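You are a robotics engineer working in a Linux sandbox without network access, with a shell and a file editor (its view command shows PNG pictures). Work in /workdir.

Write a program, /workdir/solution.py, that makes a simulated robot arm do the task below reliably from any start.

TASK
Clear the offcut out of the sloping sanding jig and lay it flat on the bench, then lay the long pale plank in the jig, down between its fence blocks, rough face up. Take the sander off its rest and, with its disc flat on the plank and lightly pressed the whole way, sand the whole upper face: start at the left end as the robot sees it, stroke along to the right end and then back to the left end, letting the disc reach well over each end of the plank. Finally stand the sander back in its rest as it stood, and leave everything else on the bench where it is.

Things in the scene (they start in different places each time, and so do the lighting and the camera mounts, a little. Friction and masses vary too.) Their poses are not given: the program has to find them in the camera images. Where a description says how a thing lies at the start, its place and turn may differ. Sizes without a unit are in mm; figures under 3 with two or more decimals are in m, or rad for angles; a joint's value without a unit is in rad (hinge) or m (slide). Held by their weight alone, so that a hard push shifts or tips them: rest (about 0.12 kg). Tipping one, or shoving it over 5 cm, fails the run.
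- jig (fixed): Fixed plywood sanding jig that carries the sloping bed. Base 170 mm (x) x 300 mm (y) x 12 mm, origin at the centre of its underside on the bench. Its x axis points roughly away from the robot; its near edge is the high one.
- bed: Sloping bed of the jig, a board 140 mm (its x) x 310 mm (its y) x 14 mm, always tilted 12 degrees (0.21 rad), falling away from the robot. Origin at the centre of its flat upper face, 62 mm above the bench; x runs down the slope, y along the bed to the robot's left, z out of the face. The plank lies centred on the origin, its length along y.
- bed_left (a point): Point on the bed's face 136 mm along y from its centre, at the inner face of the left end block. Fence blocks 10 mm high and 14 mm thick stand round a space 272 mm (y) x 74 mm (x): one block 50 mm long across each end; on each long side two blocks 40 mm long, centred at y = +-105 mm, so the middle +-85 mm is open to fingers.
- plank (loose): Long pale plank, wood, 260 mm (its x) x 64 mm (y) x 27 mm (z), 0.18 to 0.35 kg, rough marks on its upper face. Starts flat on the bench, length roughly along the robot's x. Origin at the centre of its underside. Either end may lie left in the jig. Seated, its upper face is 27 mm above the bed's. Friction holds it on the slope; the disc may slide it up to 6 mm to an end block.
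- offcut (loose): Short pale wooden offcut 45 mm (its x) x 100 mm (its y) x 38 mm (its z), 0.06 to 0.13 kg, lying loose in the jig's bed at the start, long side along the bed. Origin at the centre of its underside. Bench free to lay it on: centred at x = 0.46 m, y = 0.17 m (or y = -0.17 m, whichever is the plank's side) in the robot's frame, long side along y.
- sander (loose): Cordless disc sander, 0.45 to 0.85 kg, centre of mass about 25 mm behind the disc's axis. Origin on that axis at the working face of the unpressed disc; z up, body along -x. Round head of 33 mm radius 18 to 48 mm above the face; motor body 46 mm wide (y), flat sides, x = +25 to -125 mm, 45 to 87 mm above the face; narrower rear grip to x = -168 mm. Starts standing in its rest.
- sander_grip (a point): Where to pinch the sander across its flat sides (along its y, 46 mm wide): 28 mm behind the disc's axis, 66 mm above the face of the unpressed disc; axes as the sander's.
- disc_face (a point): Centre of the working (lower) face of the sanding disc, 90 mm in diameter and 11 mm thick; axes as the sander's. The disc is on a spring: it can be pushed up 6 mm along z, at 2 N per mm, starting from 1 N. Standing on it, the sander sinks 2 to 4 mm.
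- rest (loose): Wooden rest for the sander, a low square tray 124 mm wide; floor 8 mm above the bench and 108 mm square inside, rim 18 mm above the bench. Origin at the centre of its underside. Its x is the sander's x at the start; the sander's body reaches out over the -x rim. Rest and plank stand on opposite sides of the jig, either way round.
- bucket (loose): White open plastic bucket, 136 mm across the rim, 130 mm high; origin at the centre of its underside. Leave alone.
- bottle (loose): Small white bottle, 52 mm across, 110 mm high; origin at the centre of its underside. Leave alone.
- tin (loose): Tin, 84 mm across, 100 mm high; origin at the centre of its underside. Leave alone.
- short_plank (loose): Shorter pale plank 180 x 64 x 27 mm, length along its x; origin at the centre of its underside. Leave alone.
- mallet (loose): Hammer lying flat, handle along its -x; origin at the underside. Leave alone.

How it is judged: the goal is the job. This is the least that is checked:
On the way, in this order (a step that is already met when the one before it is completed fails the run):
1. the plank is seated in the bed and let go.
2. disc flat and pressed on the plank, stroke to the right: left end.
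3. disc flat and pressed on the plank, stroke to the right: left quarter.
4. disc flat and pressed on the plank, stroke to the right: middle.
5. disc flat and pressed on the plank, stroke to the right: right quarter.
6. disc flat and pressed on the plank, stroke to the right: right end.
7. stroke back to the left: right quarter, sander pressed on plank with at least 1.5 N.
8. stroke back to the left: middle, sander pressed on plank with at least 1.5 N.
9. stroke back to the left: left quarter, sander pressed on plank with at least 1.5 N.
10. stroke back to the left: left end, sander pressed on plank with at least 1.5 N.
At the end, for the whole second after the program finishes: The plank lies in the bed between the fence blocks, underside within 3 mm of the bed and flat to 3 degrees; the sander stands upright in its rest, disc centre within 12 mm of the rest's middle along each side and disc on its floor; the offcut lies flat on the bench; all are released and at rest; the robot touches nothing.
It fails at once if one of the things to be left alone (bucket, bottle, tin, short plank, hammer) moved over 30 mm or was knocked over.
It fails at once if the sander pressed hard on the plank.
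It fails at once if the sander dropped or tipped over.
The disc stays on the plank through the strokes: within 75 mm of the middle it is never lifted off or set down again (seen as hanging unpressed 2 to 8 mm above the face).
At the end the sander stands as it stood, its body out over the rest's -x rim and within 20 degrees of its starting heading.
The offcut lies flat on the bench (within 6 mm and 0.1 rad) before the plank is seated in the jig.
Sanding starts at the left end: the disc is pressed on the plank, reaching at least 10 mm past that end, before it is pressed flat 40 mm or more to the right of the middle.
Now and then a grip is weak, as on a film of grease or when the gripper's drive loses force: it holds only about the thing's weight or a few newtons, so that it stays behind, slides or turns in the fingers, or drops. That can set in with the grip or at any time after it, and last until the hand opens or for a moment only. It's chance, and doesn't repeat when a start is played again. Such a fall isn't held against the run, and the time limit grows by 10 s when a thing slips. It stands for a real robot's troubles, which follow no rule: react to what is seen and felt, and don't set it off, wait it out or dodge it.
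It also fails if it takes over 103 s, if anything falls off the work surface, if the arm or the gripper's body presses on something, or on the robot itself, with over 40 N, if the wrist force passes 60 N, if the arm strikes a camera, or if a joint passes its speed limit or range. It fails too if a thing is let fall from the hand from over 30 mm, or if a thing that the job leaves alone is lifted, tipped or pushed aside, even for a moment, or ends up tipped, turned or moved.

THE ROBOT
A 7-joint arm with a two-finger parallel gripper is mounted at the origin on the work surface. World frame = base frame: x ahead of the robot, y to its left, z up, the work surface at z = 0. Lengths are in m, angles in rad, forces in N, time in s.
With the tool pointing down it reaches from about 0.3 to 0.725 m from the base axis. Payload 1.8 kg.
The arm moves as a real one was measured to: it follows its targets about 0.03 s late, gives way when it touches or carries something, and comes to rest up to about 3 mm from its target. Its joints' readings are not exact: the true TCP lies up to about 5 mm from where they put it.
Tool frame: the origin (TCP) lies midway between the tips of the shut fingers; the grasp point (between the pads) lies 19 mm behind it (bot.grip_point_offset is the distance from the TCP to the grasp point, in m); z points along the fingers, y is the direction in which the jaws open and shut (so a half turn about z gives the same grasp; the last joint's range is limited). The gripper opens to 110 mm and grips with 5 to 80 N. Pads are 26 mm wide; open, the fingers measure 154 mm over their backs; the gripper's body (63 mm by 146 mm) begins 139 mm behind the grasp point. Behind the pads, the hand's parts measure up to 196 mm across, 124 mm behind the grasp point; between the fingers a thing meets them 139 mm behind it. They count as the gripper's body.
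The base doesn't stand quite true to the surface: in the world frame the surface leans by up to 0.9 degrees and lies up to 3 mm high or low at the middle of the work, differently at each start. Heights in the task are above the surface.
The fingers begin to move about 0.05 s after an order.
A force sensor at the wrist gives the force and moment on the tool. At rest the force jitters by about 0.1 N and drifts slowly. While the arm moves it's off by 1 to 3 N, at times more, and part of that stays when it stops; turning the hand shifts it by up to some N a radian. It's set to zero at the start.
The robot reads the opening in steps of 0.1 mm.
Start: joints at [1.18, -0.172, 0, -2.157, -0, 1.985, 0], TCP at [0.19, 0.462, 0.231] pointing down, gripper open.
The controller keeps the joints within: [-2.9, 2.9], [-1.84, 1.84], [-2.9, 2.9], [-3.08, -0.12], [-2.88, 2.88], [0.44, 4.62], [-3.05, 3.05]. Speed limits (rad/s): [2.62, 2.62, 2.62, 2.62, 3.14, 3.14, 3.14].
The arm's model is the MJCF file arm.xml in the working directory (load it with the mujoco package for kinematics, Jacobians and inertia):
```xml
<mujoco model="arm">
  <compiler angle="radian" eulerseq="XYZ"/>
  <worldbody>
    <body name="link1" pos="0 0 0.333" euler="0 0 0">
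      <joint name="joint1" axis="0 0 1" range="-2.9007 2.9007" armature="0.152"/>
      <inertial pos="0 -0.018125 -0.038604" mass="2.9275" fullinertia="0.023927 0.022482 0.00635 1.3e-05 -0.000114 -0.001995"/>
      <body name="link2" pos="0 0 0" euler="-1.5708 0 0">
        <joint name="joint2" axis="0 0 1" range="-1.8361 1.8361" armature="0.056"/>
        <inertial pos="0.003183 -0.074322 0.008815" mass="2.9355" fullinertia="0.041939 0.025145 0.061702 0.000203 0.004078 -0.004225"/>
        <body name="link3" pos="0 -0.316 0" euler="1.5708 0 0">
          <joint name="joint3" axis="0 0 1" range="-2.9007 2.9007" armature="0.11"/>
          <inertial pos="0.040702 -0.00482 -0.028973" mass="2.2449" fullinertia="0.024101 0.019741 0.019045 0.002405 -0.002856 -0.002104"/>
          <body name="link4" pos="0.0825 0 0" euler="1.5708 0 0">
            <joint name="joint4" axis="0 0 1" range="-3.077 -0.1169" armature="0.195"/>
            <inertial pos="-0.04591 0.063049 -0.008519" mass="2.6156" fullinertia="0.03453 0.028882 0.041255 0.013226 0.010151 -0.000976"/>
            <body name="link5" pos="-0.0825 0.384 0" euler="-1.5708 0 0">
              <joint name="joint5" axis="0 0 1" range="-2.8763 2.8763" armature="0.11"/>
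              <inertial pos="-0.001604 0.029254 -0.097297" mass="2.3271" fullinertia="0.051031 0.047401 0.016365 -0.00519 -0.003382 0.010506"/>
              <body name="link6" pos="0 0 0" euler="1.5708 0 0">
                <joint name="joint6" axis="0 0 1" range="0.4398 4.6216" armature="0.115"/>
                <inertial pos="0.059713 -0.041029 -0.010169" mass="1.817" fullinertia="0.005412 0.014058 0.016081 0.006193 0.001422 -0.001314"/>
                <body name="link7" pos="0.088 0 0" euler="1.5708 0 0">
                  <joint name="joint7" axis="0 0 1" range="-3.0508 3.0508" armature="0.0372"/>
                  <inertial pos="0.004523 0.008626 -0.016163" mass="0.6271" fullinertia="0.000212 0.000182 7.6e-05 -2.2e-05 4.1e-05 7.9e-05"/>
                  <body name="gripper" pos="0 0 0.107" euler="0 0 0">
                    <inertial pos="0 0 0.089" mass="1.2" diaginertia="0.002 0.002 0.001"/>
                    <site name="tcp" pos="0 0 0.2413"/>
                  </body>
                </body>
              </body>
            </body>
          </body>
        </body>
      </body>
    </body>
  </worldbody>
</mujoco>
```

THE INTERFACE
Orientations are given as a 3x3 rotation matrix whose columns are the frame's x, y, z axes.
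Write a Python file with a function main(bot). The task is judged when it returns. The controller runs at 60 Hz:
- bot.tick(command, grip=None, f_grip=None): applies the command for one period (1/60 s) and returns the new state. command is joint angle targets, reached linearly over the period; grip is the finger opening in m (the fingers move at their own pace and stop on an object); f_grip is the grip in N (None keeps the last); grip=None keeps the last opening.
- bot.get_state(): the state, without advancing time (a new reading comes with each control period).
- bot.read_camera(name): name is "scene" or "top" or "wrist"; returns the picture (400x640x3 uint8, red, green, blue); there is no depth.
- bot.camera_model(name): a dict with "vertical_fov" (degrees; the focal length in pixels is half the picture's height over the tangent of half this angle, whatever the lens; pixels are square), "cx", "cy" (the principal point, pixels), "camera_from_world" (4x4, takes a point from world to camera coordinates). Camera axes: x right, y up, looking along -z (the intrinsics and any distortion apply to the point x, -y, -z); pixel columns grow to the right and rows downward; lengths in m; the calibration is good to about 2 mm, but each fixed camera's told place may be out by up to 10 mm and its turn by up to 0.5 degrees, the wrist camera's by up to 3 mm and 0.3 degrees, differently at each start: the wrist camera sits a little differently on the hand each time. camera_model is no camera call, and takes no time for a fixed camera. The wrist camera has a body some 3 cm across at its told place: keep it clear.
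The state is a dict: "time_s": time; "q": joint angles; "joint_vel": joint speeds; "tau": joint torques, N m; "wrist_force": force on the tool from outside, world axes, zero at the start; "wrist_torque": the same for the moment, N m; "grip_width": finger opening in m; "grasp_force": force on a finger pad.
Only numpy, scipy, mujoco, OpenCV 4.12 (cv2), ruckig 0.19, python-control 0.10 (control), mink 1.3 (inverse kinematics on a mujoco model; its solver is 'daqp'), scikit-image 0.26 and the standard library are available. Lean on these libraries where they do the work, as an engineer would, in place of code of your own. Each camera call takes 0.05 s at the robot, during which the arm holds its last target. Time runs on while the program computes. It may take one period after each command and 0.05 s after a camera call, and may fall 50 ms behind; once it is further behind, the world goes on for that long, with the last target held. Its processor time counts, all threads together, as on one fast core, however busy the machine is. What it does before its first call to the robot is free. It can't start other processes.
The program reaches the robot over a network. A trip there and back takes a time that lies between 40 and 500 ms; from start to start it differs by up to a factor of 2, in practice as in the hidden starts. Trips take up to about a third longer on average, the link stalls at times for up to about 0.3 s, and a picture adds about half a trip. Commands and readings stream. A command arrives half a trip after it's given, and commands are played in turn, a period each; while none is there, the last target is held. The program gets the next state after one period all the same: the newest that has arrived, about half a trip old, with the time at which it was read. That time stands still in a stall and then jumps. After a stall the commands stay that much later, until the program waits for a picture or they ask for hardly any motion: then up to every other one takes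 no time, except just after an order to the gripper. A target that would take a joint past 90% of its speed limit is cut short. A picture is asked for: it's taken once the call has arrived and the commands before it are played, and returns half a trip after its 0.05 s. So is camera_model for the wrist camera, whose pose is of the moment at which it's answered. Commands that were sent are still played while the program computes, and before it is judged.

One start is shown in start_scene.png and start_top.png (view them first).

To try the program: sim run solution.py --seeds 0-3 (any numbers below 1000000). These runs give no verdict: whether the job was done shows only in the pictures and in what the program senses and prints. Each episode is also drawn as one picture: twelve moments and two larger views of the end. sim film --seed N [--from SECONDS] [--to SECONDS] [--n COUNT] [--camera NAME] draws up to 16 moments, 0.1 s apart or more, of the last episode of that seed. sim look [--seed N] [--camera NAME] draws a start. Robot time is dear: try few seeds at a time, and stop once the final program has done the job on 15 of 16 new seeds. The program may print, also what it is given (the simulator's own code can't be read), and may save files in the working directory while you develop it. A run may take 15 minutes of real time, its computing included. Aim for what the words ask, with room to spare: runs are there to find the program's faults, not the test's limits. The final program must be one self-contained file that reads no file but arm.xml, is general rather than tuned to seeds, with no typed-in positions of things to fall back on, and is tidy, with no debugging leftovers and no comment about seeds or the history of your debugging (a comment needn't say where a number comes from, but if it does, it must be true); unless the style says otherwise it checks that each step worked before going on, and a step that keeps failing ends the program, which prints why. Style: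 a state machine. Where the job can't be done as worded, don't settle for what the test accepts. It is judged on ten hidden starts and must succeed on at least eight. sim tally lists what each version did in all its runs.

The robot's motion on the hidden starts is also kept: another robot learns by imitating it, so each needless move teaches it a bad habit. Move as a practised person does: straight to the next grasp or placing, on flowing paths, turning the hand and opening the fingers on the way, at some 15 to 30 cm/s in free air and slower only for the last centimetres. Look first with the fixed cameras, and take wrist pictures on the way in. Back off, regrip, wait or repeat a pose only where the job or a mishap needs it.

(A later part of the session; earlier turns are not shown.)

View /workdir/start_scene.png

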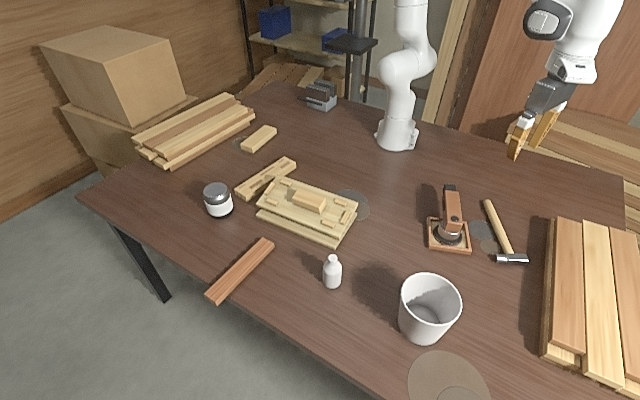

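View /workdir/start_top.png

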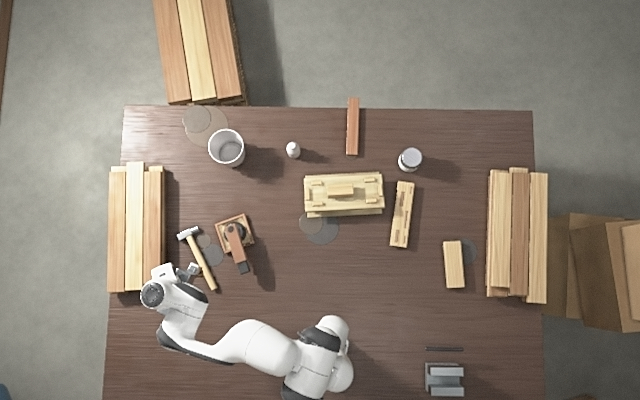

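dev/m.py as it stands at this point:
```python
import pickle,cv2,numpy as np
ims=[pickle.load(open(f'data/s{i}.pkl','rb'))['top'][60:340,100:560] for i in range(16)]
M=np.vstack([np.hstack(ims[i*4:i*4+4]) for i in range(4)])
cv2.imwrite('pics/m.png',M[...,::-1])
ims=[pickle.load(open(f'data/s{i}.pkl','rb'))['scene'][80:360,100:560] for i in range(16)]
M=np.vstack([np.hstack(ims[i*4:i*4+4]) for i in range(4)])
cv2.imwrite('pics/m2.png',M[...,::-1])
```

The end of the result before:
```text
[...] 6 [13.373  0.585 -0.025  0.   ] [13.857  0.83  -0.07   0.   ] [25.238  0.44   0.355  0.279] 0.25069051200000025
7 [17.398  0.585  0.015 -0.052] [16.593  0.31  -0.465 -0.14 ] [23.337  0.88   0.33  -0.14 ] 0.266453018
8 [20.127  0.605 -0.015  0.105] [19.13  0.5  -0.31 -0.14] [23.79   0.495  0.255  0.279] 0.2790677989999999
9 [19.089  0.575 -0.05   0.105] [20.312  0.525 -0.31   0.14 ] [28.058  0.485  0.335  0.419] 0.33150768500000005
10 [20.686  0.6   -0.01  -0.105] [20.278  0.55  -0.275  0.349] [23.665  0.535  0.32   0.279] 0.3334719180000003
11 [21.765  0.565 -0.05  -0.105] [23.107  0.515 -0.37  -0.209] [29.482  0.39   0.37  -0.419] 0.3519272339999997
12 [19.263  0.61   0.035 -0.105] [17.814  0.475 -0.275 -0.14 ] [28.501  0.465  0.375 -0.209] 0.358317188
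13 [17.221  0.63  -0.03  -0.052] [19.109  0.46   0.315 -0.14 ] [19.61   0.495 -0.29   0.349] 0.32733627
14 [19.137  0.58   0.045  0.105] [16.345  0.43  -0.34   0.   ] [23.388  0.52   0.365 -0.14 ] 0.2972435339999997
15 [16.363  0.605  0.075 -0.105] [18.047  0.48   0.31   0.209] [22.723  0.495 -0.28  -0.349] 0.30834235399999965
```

```bash
cd /workdir; cat > dev/explore.py <<'E'
import pickle,cv2,numpy as np,time,mujoco,mink,os
from scipy.spatial.transform import Rotation as Rot
def proj(m,P):
    T=m['camera_from_world'];c=P@T[:3,:3].T+T[:3,3];f=200/np.tan(np.radians(m['vertical_fov'])/2)
    return np.stack([m['cx']+f*c[...,0]/-c[...,2],m['cy']-f*c[...,1]/-c[...,2]],-1)
C=.005
XS=np.arange(.1,.76,C);YS=np.arange(-.6,.6,C)
def plan(d,z):
    X,Y=np.meshgrid(XS,YS,indexing='ij')
    uv=proj(d['top_m'],np.stack([X,Y,0*X+z],-1)).astype('f4')
    return cv2.remap(d['top'],uv[...,0],uv[...,1],cv2.INTER_LINEAR).astype('f4')
def box(x,y,x0,x1,hy): return np.clip((np.minimum(np.minimum(x-x0,x1-x),hy-abs(y)))/C+.5,0,1)
def match(ch,fn,r,yaws):
    n=int(r/C);g=np.arange(-n,n+1)*C;X,Y=np.meshgrid(g,g,indexing='ij');best=(-9,)
    for a in yaws:
        t=fn(np.cos(a)*X+np.sin(a)*Y,-np.sin(a)*X+np.cos(a)*Y).astype('f4')
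        s=cv2.filter2D(ch,-1,t,borderType=cv2.BORDER_CONSTANT)
        i,j=np.unravel_index(s.argmax(),s.shape)
        if s[i,j]>best[0]:best=(s[i,j],XS[i],YS[j],a)
    return np.array(best)
def slab(lx,ly,ring=.02):
    def f(x,y):
        a=box(x,y,-lx/2,lx/2,ly/2);b=box(x,y,-lx/2-ring,lx/2+ring,ly/2+ring)-a
        return a/a.sum()-.7*b/b.sum()
    return f
def sander(x,y):
    body=box(x,y,-.125,.025,.023);grip=box(x,y,-.168,-.125,.018);disc=(np.hypot(x,y)<.045)*(1-body);rest=box(x,y,-.062,.062,.062)*(1-body)*(1-disc)
    t=body+rest*.8-grip*1.5-disc*.3
    m=np.maximum(box(x,y,-.18,0,.045),box(x,y,-.08,.08,.08))
    t=(t-t.sum()/m.sum())*m
    return t/abs(t).sum()*2
def paleness(p):
    c=p[...,1]-p[...,2];lo,hi=np.percentile(c,[50,96]);return np.clip((c-lo)/(hi-lo)*2.5-.75,0,1).astype('f4')
def coarse(d):
    j=match(paleness(plan(d,.05)),slab(.165,.31),.21,np.radians(np.arange(-24,25,3)))
    X,Y=np.meshgrid(XS-j[1],YS-j[2],indexing='ij');a=j[3]
    jm=box(np.cos(a)*X+np.sin(a)*Y,-np.sin(a)*X+np.cos(a)*Y,-.095,.095,.165)>0
    pale=paleness(plan(d,.027));pale[jm]=0
    k=match(pale,slab(.26,.064),.17,np.radians(np.arange(-40,41,4)))
    p=plan(d,.06);w=p[...,0]-p[...,2];w-=np.median(w);w[jm]=0;w[:,(YS-j[2])*(k[2]-j[2])>0]=0
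    s=match(w,sander,.19,np.radians(np.arange(-48,49,4)))
    return j,k,s
model=mujoco.MjModel.from_xml_path('arm.xml');cfg=mink.Configuration(model)
task=mink.FrameTask('tcp','site',1.,1.);post=mink.PostureTask(model,np.array([0,0,1.,0,0,0,0]));post.set_target(np.zeros(7))
def ik(p):
    R=Rot.from_rotvec([p[4],p[5],0]).as_matrix()@Rot.from_euler('z',p[3]).as_matrix()@np.diag([1,-1,-1])
    task.set_target(mink.SE3.from_rotation_and_translation(mink.SO3.from_matrix(R),np.array(p[:3])))
    cfg.integrate_inplace(mink.solve_ik(cfg,[task,post],1.,'daqp',damping=1e-6,limits=[]),1.)
    return cfg.q.copy()
def main(bot):
    d={};s=bot.get_state();d['state']=s;log=[];d['looks']=[]
    for c in ('top','wrist'):
        d[c]=bot.read_camera(c); d[c+'_m']=bot.camera_model(c)
    j,k,sa=coarse(d);d['coarse']=j,k,sa
    cfg.update(np.array([1.18, -0.172, 0, -2.157, -0, 1.985, 0]));cur=np.array([.19,.462,.231,1.18,0,0])
    def go(p,g):
        nonlocal cur
        p=np.array(p);n=int(60*max(np.linalg.norm(p[:3]-cur[:3])/.28,abs(p[3]-cur[3])/1.4))+1
        P=np.vstack([[cur]*30,np.linspace(cur,p,n),[p]*30]);w=np.hanning(33)[1:-1];w/=w.sum()
        P=np.stack([np.convolve(P[:,i],w,'valid') for i in range(6)],1)
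        t=time.process_time()
        for x in P:
            q=ik(x);log.append((q,bot.tick(q,g)))
        print('cpu/tick',(time.process_time()-t)/len(P))
        cur=p;t0=log[-1][1]['time_s']
        im=bot.read_camera('wrist');s=bot.get_state();m=bot.camera_model('wrist');d['looks'].append((im,s,m));print(t0,s['time_s'],bot.get_state()['time_s'])
    go([j[1]+.02,j[2],.24,j[3]+np.pi/2,0,.21*0],.075)
    go([j[1]+.02,j[2],.17,j[3]+np.pi/2,0,.21],.075)
    go([k[1],k[2],.17,k[3],0,0],.09)
    go([sa[1]-.028,sa[2],.2,sa[3],0,0],.075)
    d['log']=log
    pickle.dump(d,open('data/cap_%d.pkl'%os.getpid(),'wb'))
if __name__=='__main__':
    np.set_printoptions(precision=3,suppress=True)
    for i in range(16): print(i,*coarse(pickle.load(open(f'data/s{i}.pkl','rb'))))
E
python dev/explore.py && for s in 2 6 9 14; do sim run dev/explore.py --seeds $s; mv data/cap_* data/e$s.pkl; done
cat > dev/m.py <<'E'
import pickle,cv2,numpy as np
M=np.hstack([np.vstack([l[0] for l in pickle.load(open(f'data/e{i}.pkl','rb'))['looks']]) for i in (2,6,9)])
cv2.imwrite('pics/m.png',M[...,::-1])
E
python dev/m.py
```

View /workdir/pics/m.png

```text
0 [ 0.922  0.565 -0.025 -0.157] [ 0.917  0.43  -0.325  0.   ] [26.267  0.5    0.36   0.14 ]
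1 [0.829 0.555 0.095 0.105] [ 0.885  0.46  -0.265  0.14 ] [29.053  0.41   0.355 -0.279]
2 [ 0.908  0.585 -0.05  -0.105] [0.904 0.52  0.305 0.07 ] [20.878  0.51  -0.285 -0.07 ]
3 [ 0.911  0.61  -0.04   0.   ] [ 0.9    0.48  -0.285 -0.07 ] [24.783  0.43   0.275  0.14 ]
4 [ 0.91   0.605  0.005 -0.105] [0.905 0.47  0.37  0.209] [22.415  0.475 -0.33   0.489]
5 [ 0.881  0.615 -0.015 -0.052] [0.91 0.45 0.36 0.14] [22.64   0.535 -0.31   0.419]
6 [ 0.922  0.585 -0.02  -0.052] [ 0.876  0.555 -0.285 -0.209] [25.238  0.44   0.355  0.279]
7 [ 0.882  0.585  0.015 -0.052] [ 0.793  0.49   0.305 -0.209] [21.112  0.555 -0.36   0.07 ]
8 [ 0.912  0.605 -0.015  0.105] [ 0.902  0.5   -0.31  -0.14 ] [23.79   0.495  0.255  0.279]
9 [ 0.886  0.575 -0.05   0.105] [ 0.901  0.525 -0.31   0.14 ] [28.058  0.485  0.335  0.419]
10 [ 0.92   0.6   -0.01  -0.105] [ 0.906  0.55  -0.275  0.349] [23.665  0.535  0.32   0.279]
11 [ 0.9    0.565 -0.05  -0.105] [ 0.9    0.515 -0.365 -0.209] [29.482  0.39   0.37  -0.419]
12 [ 0.898  0.615  0.035 -0.105] [ 0.867  0.475 -0.275 -0.14 ] [28.501  0.465  0.375 -0.209]
13 [ 0.879  0.635 -0.025 -0.052] [ 0.902  0.46   0.315 -0.14 ] [19.623  0.495 -0.29   0.349]
14 [0.888 0.58  0.05  0.105] [ 0.897  0.43  -0.34  -0.07 ] [23.388  0.52   0.365 -0.14 ]
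15 [ 0.879  0.605  0.075 -0.105] [0.894 0.48  0.31  0.209] [22.723  0.495 -0.28  -0.349]
seed 2: ran (11.51 s, 0.09 s of it while the program computed)
  peaks (forces smoothed over 0.04 s; joint_speed as a share of its limit): {'wrist_N': 4.55, 'joint_speed': 0.5}
  printed:
    cpu/tick 0.0014334041918604653
    3.45 3.65 3.775
    cpu/tick 0.001601994333333333
    4.5333 4.775 4.9
    cpu/tick 0.001492564155963301
    6.7333 6.975 7.0917
    cpu/tick 0.0015229536369426766
    9.6167 10.025 10.1417
seed 2 drawn, picture: /workdir/pics/film_19_2.png
1 run
seed 6: ran (11.82 s, 0.07 s of it while the program computed)
  peaks (forces smoothed over 0.04 s; joint_speed as a share of its limit): {'wrist_N': 5.64, 'joint_speed': 0.41}
  printed:
    cpu/tick 0.0014257147005988016
    3.3833 3.8333 3.9667
    cpu/tick 0.0013644074888888881
    4.7167 4.9583 5.0833
    cpu/tick 0.0014655708476190466
    6.8333 7.0833 7.2083
    cpu/tick 0.0014326182807017551
    10.0667 10.3333 10.45
seed 6 drawn, picture: /workdir/pics/film_20_6.png
1 run
seed 9: ran (11.83 s, 0.07 s of it while the program computed)
  peaks (forces smoothed over 0.04 s; joint_speed as a share of its limit): {'wrist_N': 4.5, 'joint_speed': 0.4}
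  printed:
    cpu/tick 0.0016167336705882355
    3.5083 3.7917 3.9333
    cpu/tick 0.0016227687111111135
    4.6833 4.95 5.15
    cpu/tick 0.0014398937916666674
    6.7333 7.025 7.1833
    cpu/tick 0.0015424360705882352
    10.0333 10.3083 10.4667
seed 9 drawn, picture: /workdir/pics/film_21_9.png
1 run
seed 14: ran (11.87 s, 0.07 s of it while the program computed)
  peaks (forces smoothed over 0.04 s; joint_speed as a share of its limit): {'wrist_N': 4.5, 'joint_speed': 0.4}
  printed:
    cpu/tick 0.0015265901612903224
    3.175 3.4333 3.5667
    cpu/tick 0.0015772216666666654
    4.3167 4.55 4.675
    cpu/tick 0.0016025061639344251
    6.7167 6.9417 7.075
    cpu/tick 0.001389791521978021
    10.1 10.3833 10.5083
seed 14 drawn, picture: /workdir/pics/film_22_14.png
1 run
```

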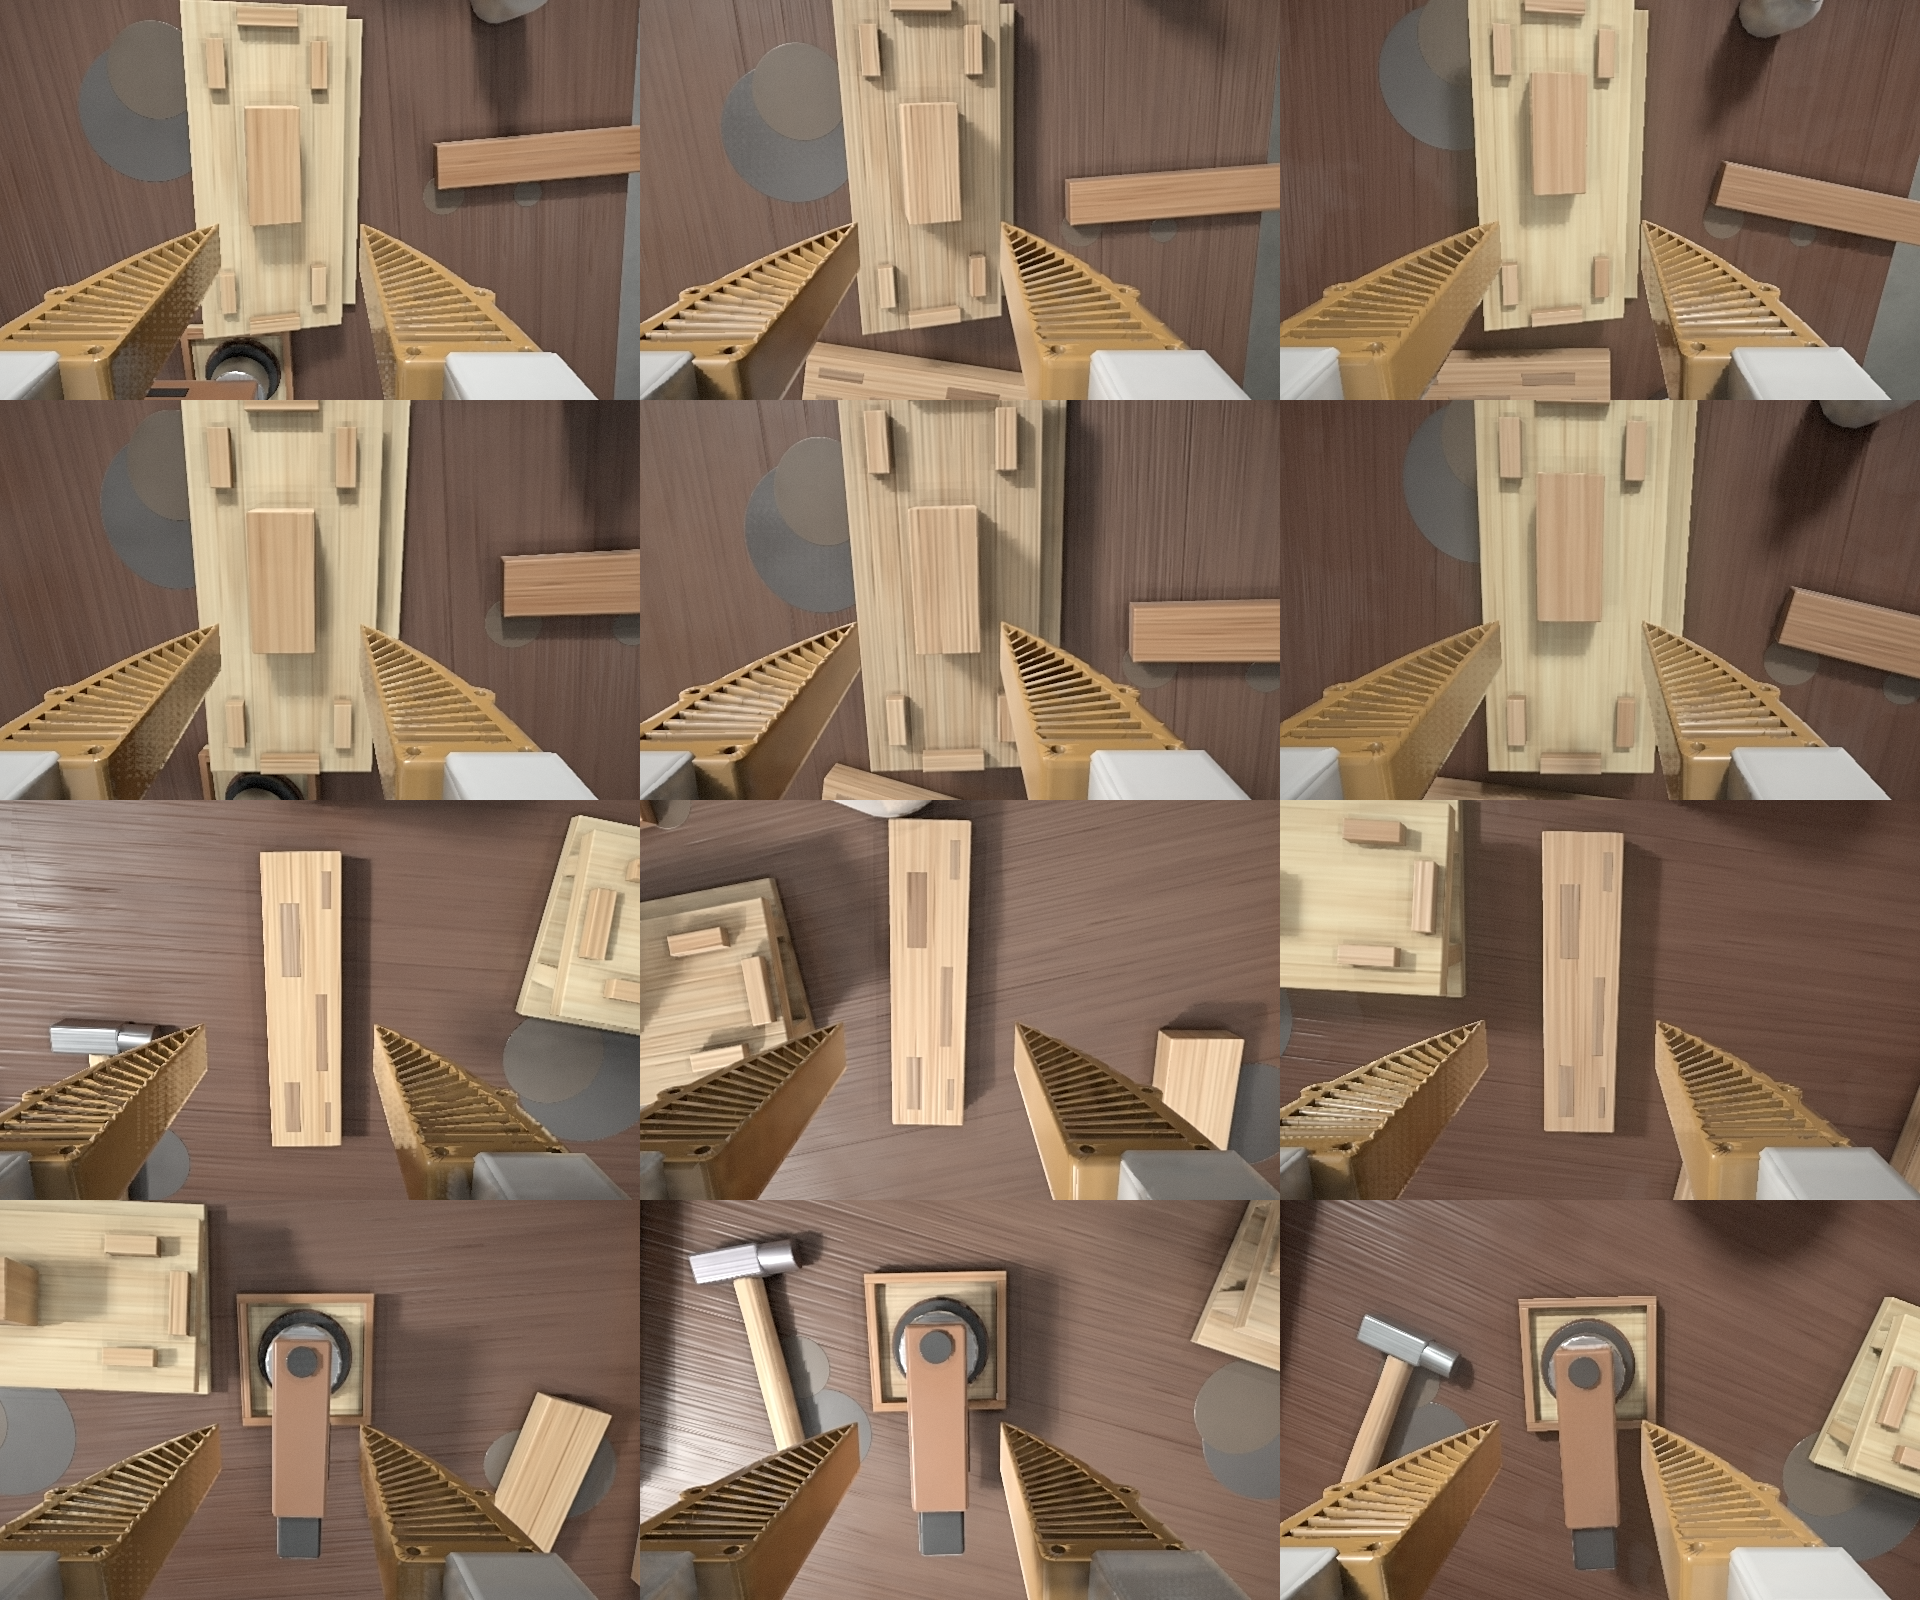

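```bash
cd /workdir; cat > dev/dyn.py <<'E'
import pickle,numpy as np,mujoco,cv2
np.set_printoptions(precision=2,suppress=True,linewidth=200)
m=mujoco.MjModel.from_xml_path('arm.xml');D=mujoco.MjData(m)
def fk(q):
    D.qpos[:]=q;mujoco.mj_kinematics(m,D);T=np.eye(4);T[:3,:3]=D.site_xmat[0].reshape(3,3);T[:3,3]=D.site_xpos[0];return T
for i in (2,6,9,14):
    d=pickle.load(open(f'data/e{i}.pkl','rb'));L=d['log'];ts=np.array([s['time_s'] for q,s in L])
    X=np.linalg.inv(fk(d['state']['q']))@np.linalg.inv(d['wrist_m']['camera_from_world'])
    for im,s,mm in d['looks']:
        k=np.searchsorted(ts,s['time_s']-.1)-1
        A=fk(L[k][0]);B=fk(s['q']);Cm=np.linalg.inv(mm['camera_from_world'])
        print(i,'err',(B-A)[:3,3]*1e3,'rot',np.degrees(cv2.Rodrigues(B[:3,:3]@A[:3,:3].T)[0].ravel()),'dq',(s['q']-L[k][0])*1e3,'cam',((B@X)-Cm)[:3,3]*1e3,'F',s['wrist_force'],s['wrist_torque'],s['grip_width'])
for q,s in L[::8]: print('%.2f'%s['time_s'],fk(q)[:3,3]*1e3,fk(s['q'])[:3,3]*1e3,s['wrist_force'],s['grip_width'])
E
python dev/dyn.py
cat > dev/z.py <<'E'
import pickle,cv2,numpy as np
a=[pickle.load(open(f'data/e{i}.pkl','rb'))['looks'][3][0][60:380,210:400] for i in (2,6,14)]
cv2.imwrite('pics/m.png',cv2.resize(np.hstack(a),None,fx=3,fy=3,interpolation=cv2.INTER_CUBIC)[...,::-1])
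E
python dev/z.py
```

View /workdir/pics/m.png

```text
2 err [ 1.58 -0.37 -0.74] rot [-0.15 -0.17  0.05] dq [ 0.98  1.89 -0.16 -0.1  -2.46  5.23  0.7 ] cam [0.03 0.45 0.03] F [0.04 0.26 0.28] [ 0.07 -0.01  0.  ] 0.075032
2 err [ 1.19 -0.27  3.42] rot [ 0.06 -0.31 -0.05] dq [-0.9  -4.14 -0.18  2.31  1.43 -1.16 -0.76] cam [ 0.43 -0.06  3.8 ] F [ 0.06 -0.11  1.75] [-0.03 -0.38 -0.01] 0.075032
2 err [-0.14 -1.25 -0.83] rot [ 0.04  0.08 -0.17] dq [-2.11 -0.78 -0.24 -3.1   1.57  1.54 -0.07] cam [ 0.34 -0.75 -0.01] F [-0.17 -0.35 -0.03] [ 0.06 -0.05  0.  ] 0.089948
2 err [ 0.4  -0.28 -1.28] rot [-0.07 -0.06 -0.09] dq [-0.41  1.01  0.66 -2.45 -0.64  4.93  2.17] cam [0.16 0.26 0.01] F [-0.45 -0.03  0.22] [ 0.03 -0.02 -0.01] 0.075032
6 err [ 1.58 -0.27 -0.74] rot [-0.14 -0.18  0.05] dq [ 0.98  1.79 -0.1  -0.26 -2.48  5.32  0.85] cam [-0.05  0.56  0.04] F [-0.38 -0.03  0.1 ] [-0.02 -0.   -0.01] 0.075032
6 err [ 1.45 -0.36  2.55] rot [ 0.09 -0.3  -0.04] dq [-1.3  -2.68 -0.14  2.3   1.7   0.2  -1.32] cam [ 0.53 -0.05  3.22] F [-0.52  0.15  1.72] [-0.02 -0.41  0.  ] 0.075032
6 err [-0.13  0.05 -0.47] rot [-0.06  0.11  0.04] dq [ 0.58  1.21  0.35  0.77 -2.24 -0.83  1.19] cam [ 0.21  0.42 -0.01] F [-0.24 -0.25  0.13] [ 0.05 -0.05  0.01] 0.089948
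6 err [ 0.46 -0.72 -0.82] rot [-0.01 -0.08 -0.05] dq [-4.23 -0.58  3.28 -3.07 -1.19  3.42  0.51] cam [-0.11  0.15 -0.03] F [ 0.05 -0.51 -0.07] [ 0.   -0.02 -0.  ] 0.075032
9 err [ 1.63 -0.32 -0.73] rot [-0.14 -0.18  0.04] dq [ 1.06  1.89 -0.21 -0.17 -2.28  5.44  0.84] cam [ 0.04  0.54 -0.03] F [-0.05 -0.25 -0.09] [-0.01 -0.02 -0.  ] 0.075032
9 err [ 1.36 -0.23  3.26] rot [ 0.08 -0.33 -0.05] dq [-0.97 -3.9  -0.2   2.34  1.77 -0.66 -0.95] cam [ 0.   -0.04  5.33] F [-0.77  0.01  2.06] [-0.03 -0.4   0.01] 0.075032
9 err [ 0.36  0.13 -0.61] rot [-0.07  0.1   0.05] dq [ 0.74  2.03  0.74  1.37 -2.34 -0.15  1.61] cam [ 0.39  0.7  -0.07] F [-0.23 -0.28 -0.45] [ 0.06 -0.05  0.01] 0.089948
9 err [ 1.17 -0.93 -1.26] rot [-0.03 -0.08 -0.16] dq [-2.85  1.35  0.94 -1.81 -1.33  3.95  1.42] cam [ 0.34 -0.56 -0.06] F [-0.13 -0.44 -0.31] [ 0.03 -0.01  0.  ] 0.075032
14 err [ 1.57 -0.08 -0.8 ] rot [-0.11 -0.2   0.05] dq [ 0.86  1.7   0.   -0.55 -2.42  5.54  0.79] cam [-0.16  0.56  0.04] F [-0.07  0.86  0.21] [0.06 0.   0.  ] 0.075032
14 err [ 1.39 -1.05  3.27] rot [-0.15 -0.32 -0.13] dq [-0.46 -3.88  0.02  2.37 -2.67 -0.87  2.84] cam [0.42 0.03 3.68] F [-0.39  0.32  1.93] [-0.03 -0.39  0.  ] 0.075032
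14 err [-0.18  0.36 -0.8 ] rot [-0.12  0.08  0.06] dq [ 0.86 -0.36  0.8  -2.63 -2.97  2.39  2.09] cam [0.42 0.62 0.01] F [ 0.28  0.52 -0.06] [ 0.13 -0.13  0.01] 0.089948
14 err [ 1.08 -0.58 -1.15] rot [ 0.01 -0.03 -0.16] dq [-2.67  1.84  0.99 -0.6  -0.31  2.95  1.26] cam [ 0.26 -0.38  0.01] F [-0.22 -0.19 -0.47] [ 0.04 -0.05  0.01] 0.075032
0.61 [190. 462. 231.] [190.32 461.5  230.31] [0.05 0.02 0.05] 0.110514
0.75 [190.97 461.02 231.02] [190.34 461.49 230.33] [-0.05 -0.09 -0.06] 0.110514
0.88 [199.6  452.34 231.21] [190.43 461.43 230.31] [-0.35  0.54  0.05] 0.084185
1.00 [220.1  431.71 231.66] [194.19 458.33 230.05] [-1.85  2.54 -0.18] 0.075823
1.11 [246.18 405.5  232.23] [208.1  445.34 230.11] [-1.63  1.98  0.51] 0.075032
1.28 [272.64 378.91 232.81] [239.56 414.15 232.13] [ 0.81 -0.94 -0.27] 0.075032
1.42 [299.09 352.33 233.39] [259.13 393.63 231.71] [-2.6   1.    0.55] 0.075032
1.55 [325.54 325.75 233.98] [290.26 363.23 232.18] [ 0.99 -0.02 -1.34] 0.075032
1.68 [351.99 299.17 234.56] [315.76 336.91 233.33] [ 0.2   0.42 -1.08] 0.075032
1.82 [378.45 272.59 235.14] [340.85 310.91 233.41] [ 1.7  -0.43  0.41] 0.075032
1.95 [404.9  246.01 235.72] [367.02 282.32 234.23] [-1.71 -0.43 -0.76] 0.075032
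2.08 [431.35 219.42 236.3 ] [393.28 256.32 234.94] [0.56 1.27 0.23] 0.075032
2.22 [457.8  192.84 236.87] [419.9  229.98 234.88] [-0.28  1.01  0.43] 0.075032
2.33 [484.26 166.26 237.45] [441.7  208.13 235.37] [-2.18  0.41  0.79] 0.075032
2.48 [510.71 139.68 238.03] [472.86 176.55 236.03] [-0.8   1.02 -0.44] 0.075032
2.61 [537.16 113.1  238.61] [497.74 151.6  236.37] [0.25 1.79 1.15] 0.075032
2.74 [563.51  86.62 239.19] [524.14 124.85 236.85] [ 0.24 -0.07  0.48] 0.075032
2.88 [586.26  63.78 239.69] [552.12  96.54 237.4 ] [-0.35  0.05 -0.  ] 0.075032
3.02 [597.93  52.08 239.95] [577.85  70.44 237.72] [-0.23 -0.01 -1.21] 0.075032
3.15 [599.99  50.01 240.  ] [597.01  51.07 237.71] [ 2.4  -0.63 -0.04] 0.075032
3.67 [600.   50.  239.7] [601.59  49.31 239.17] [-0.02  0.11 -0.1 ] 0.075032
3.80 [600.    50.   232.51] [601.57  49.34 239.19] [ 0.12  0.16 -0.1 ] 0.075032
3.92 [600.    50.   208.74] [599.4   49.2  236.92] [-0.76  0.81  1.73] 0.075032
4.07 [600.    50.   181.86] [595.01  49.33 217.31] [-1.16  0.6   1.94] 0.075032
4.20 [600.    50.   170.93] [597.84  48.97 180.91] [ 0.11  0.17 -2.73] 0.075032
4.70 [600.  50. 170.] [599.69  48.88 169.11] [-0.41 -0.05 -0.96] 0.075032
4.83 [599.45  48.74 170.  ] [600.79  48.87 168.3 ] [-0.14  0.35 -0.28] 0.075032
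4.96 [594.58  37.55 170.  ] [601.15  48.88 168.92] [ 0.01  0.41 -0.26] 0.087462
5.10 [582.99  10.95 169.99] [598.7   43.52 168.94] [2.57 2.09 0.12] 0.089835
5.23 [568.26 -22.86 169.99] [589.56  18.87 169.55] [1.11 1.02 0.07] 0.089948
5.37 [553.32 -57.15 169.99] [573.84 -17.45 170.98] [ 1.27 -1.3   0.44] 0.089948
5.50 [538.37 -91.43 169.99] [558.7  -50.05 170.67] [-1.46  1.32 -0.31] 0.089948
5.63 [ 523.43 -125.72  169.99] [543.62 -84.22 169.87] [ 0.84  0.3  -0.73] 0.089948
5.76 [ 508.48 -160.01  170.  ] [ 529.18 -117.29  170.12] [0.32 1.72 1.3 ] 0.089948
5.90 [ 493.54 -194.29  170.  ] [ 512.99 -153.14  170.08] [ 0.12  1.52 -2.21] 0.089948
6.03 [ 478.59 -228.58  170.  ] [ 497.83 -187.39  169.74] [-0.42 -0.48  0.98] 0.089948
6.17 [ 463.65 -262.87  170.  ] [ 482.39 -222.27  169.71] [ 1.25  1.34 -1.04] 0.089948
6.30 [ 448.81 -296.9   170.  ] [ 466.77 -257.11  169.64] [-0.59  0.37 -1.31] 0.089948
6.43 [ 436.54 -325.01  170.  ] [ 451.58 -291.15  169.48] [0.69 0.32 1.02] 0.089948
6.57 [ 430.82 -338.12  170.  ] [ 436.35 -322.72  170.08] [-0.26 -1.31  1.08] 0.089948
6.70 [ 430. -340.  170.] [ 427.25 -340.54  169.66] [-1.28 -0.89  0.42] 0.089948
7.18 [ 430.05 -339.48  170.02] [ 429.41 -340.15  169.18] [-0.23 -0.   -0.21] 0.089948
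7.32 [ 430.78 -331.11  170.38] [ 429.4  -340.18  169.2 ] [-0.24  0.15 -0.21] 0.081021
7.46 [ 432.98 -305.95  171.44] [ 430.25 -337.85  169.1 ] [-0.61 -1.91  0.2 ] 0.07525799999999999
7.59 [ 436.13 -269.97  172.97] [ 432.76 -317.11  169.47] [-0.92 -1.93 -1.42] 0.075032
7.72 [ 439.42 -232.62  174.56] [ 436.96 -277.99  172.54] [ 0.89  3.37 -0.9 ] 0.075032
7.86 [ 442.7  -195.27  176.16] [ 437.91 -254.72  174.16] [-1.26 -1.79  0.27] 0.075032
7.98 [ 445.99 -157.92  177.75] [ 440.56 -223.3   173.51] [ 1.81 -1.29  0.02] 0.075032
8.12 [ 449.27 -120.56  179.34] [ 446.22 -176.19  176.73] [ 1.83  2.38 -0.07] 0.075032
8.26 [452.56 -83.21 180.93] [ 448.16 -142.46  178.14] [-0.4   0.    0.27] 0.075032
8.39 [455.84 -45.86 182.52] [ 451.91 -105.21  178.69] [-1.25 -1.04 -0.19] 0.075032
8.53 [459.13  -8.51 184.11] [455.24 -66.51 180.77] [ 0.7  -0.61  0.13] 0.075032
8.64 [462.41  28.85 185.69] [457.57 -34.54 182.18] [-0.53 -0.7  -0.72] 0.075032
8.78 [465.7   66.2  187.28] [459.99   5.29 183.45] [-0.23 -0.4   0.73] 0.075032
8.93 [468.98 103.55 188.87] [462.94  45.15 186.01] [ 0.13 -0.48  0.53] 0.075032
9.06 [472.27 140.9  190.46] [466.55  82.24 187.02] [-1.77  1.62 -0.52] 0.075032
9.19 [475.55 178.25 192.05] [469.76 119.69 188.3 ] [ 0.2   0.11 -0.08] 0.075032
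9.32 [478.84 215.61 193.64] [472.81 157.01 190.15] [-0.42  0.34 -0.63] 0.075032
9.44 [482.12 252.96 195.22] [475.66 189.6  191.36] [ 0.46 -0.25 -0.9 ] 0.075032
9.58 [485.41 290.31 196.81] [479.09 229.32 192.79] [-1.14  0.09 -0.21] 0.075032
9.72 [488.62 326.78 198.36] [482.47 268.96 194.48] [0.23 0.59 0.09] 0.075032
9.86 [491.02 353.92 199.52] [485.65 306.18 195.93] [ 0.04 -0.01 -1.1 ] 0.075032
9.99 [491.92 364.13 199.96] [488.61 341.6  197.17] [ 0.74  0.61 -1.01] 0.075032
```

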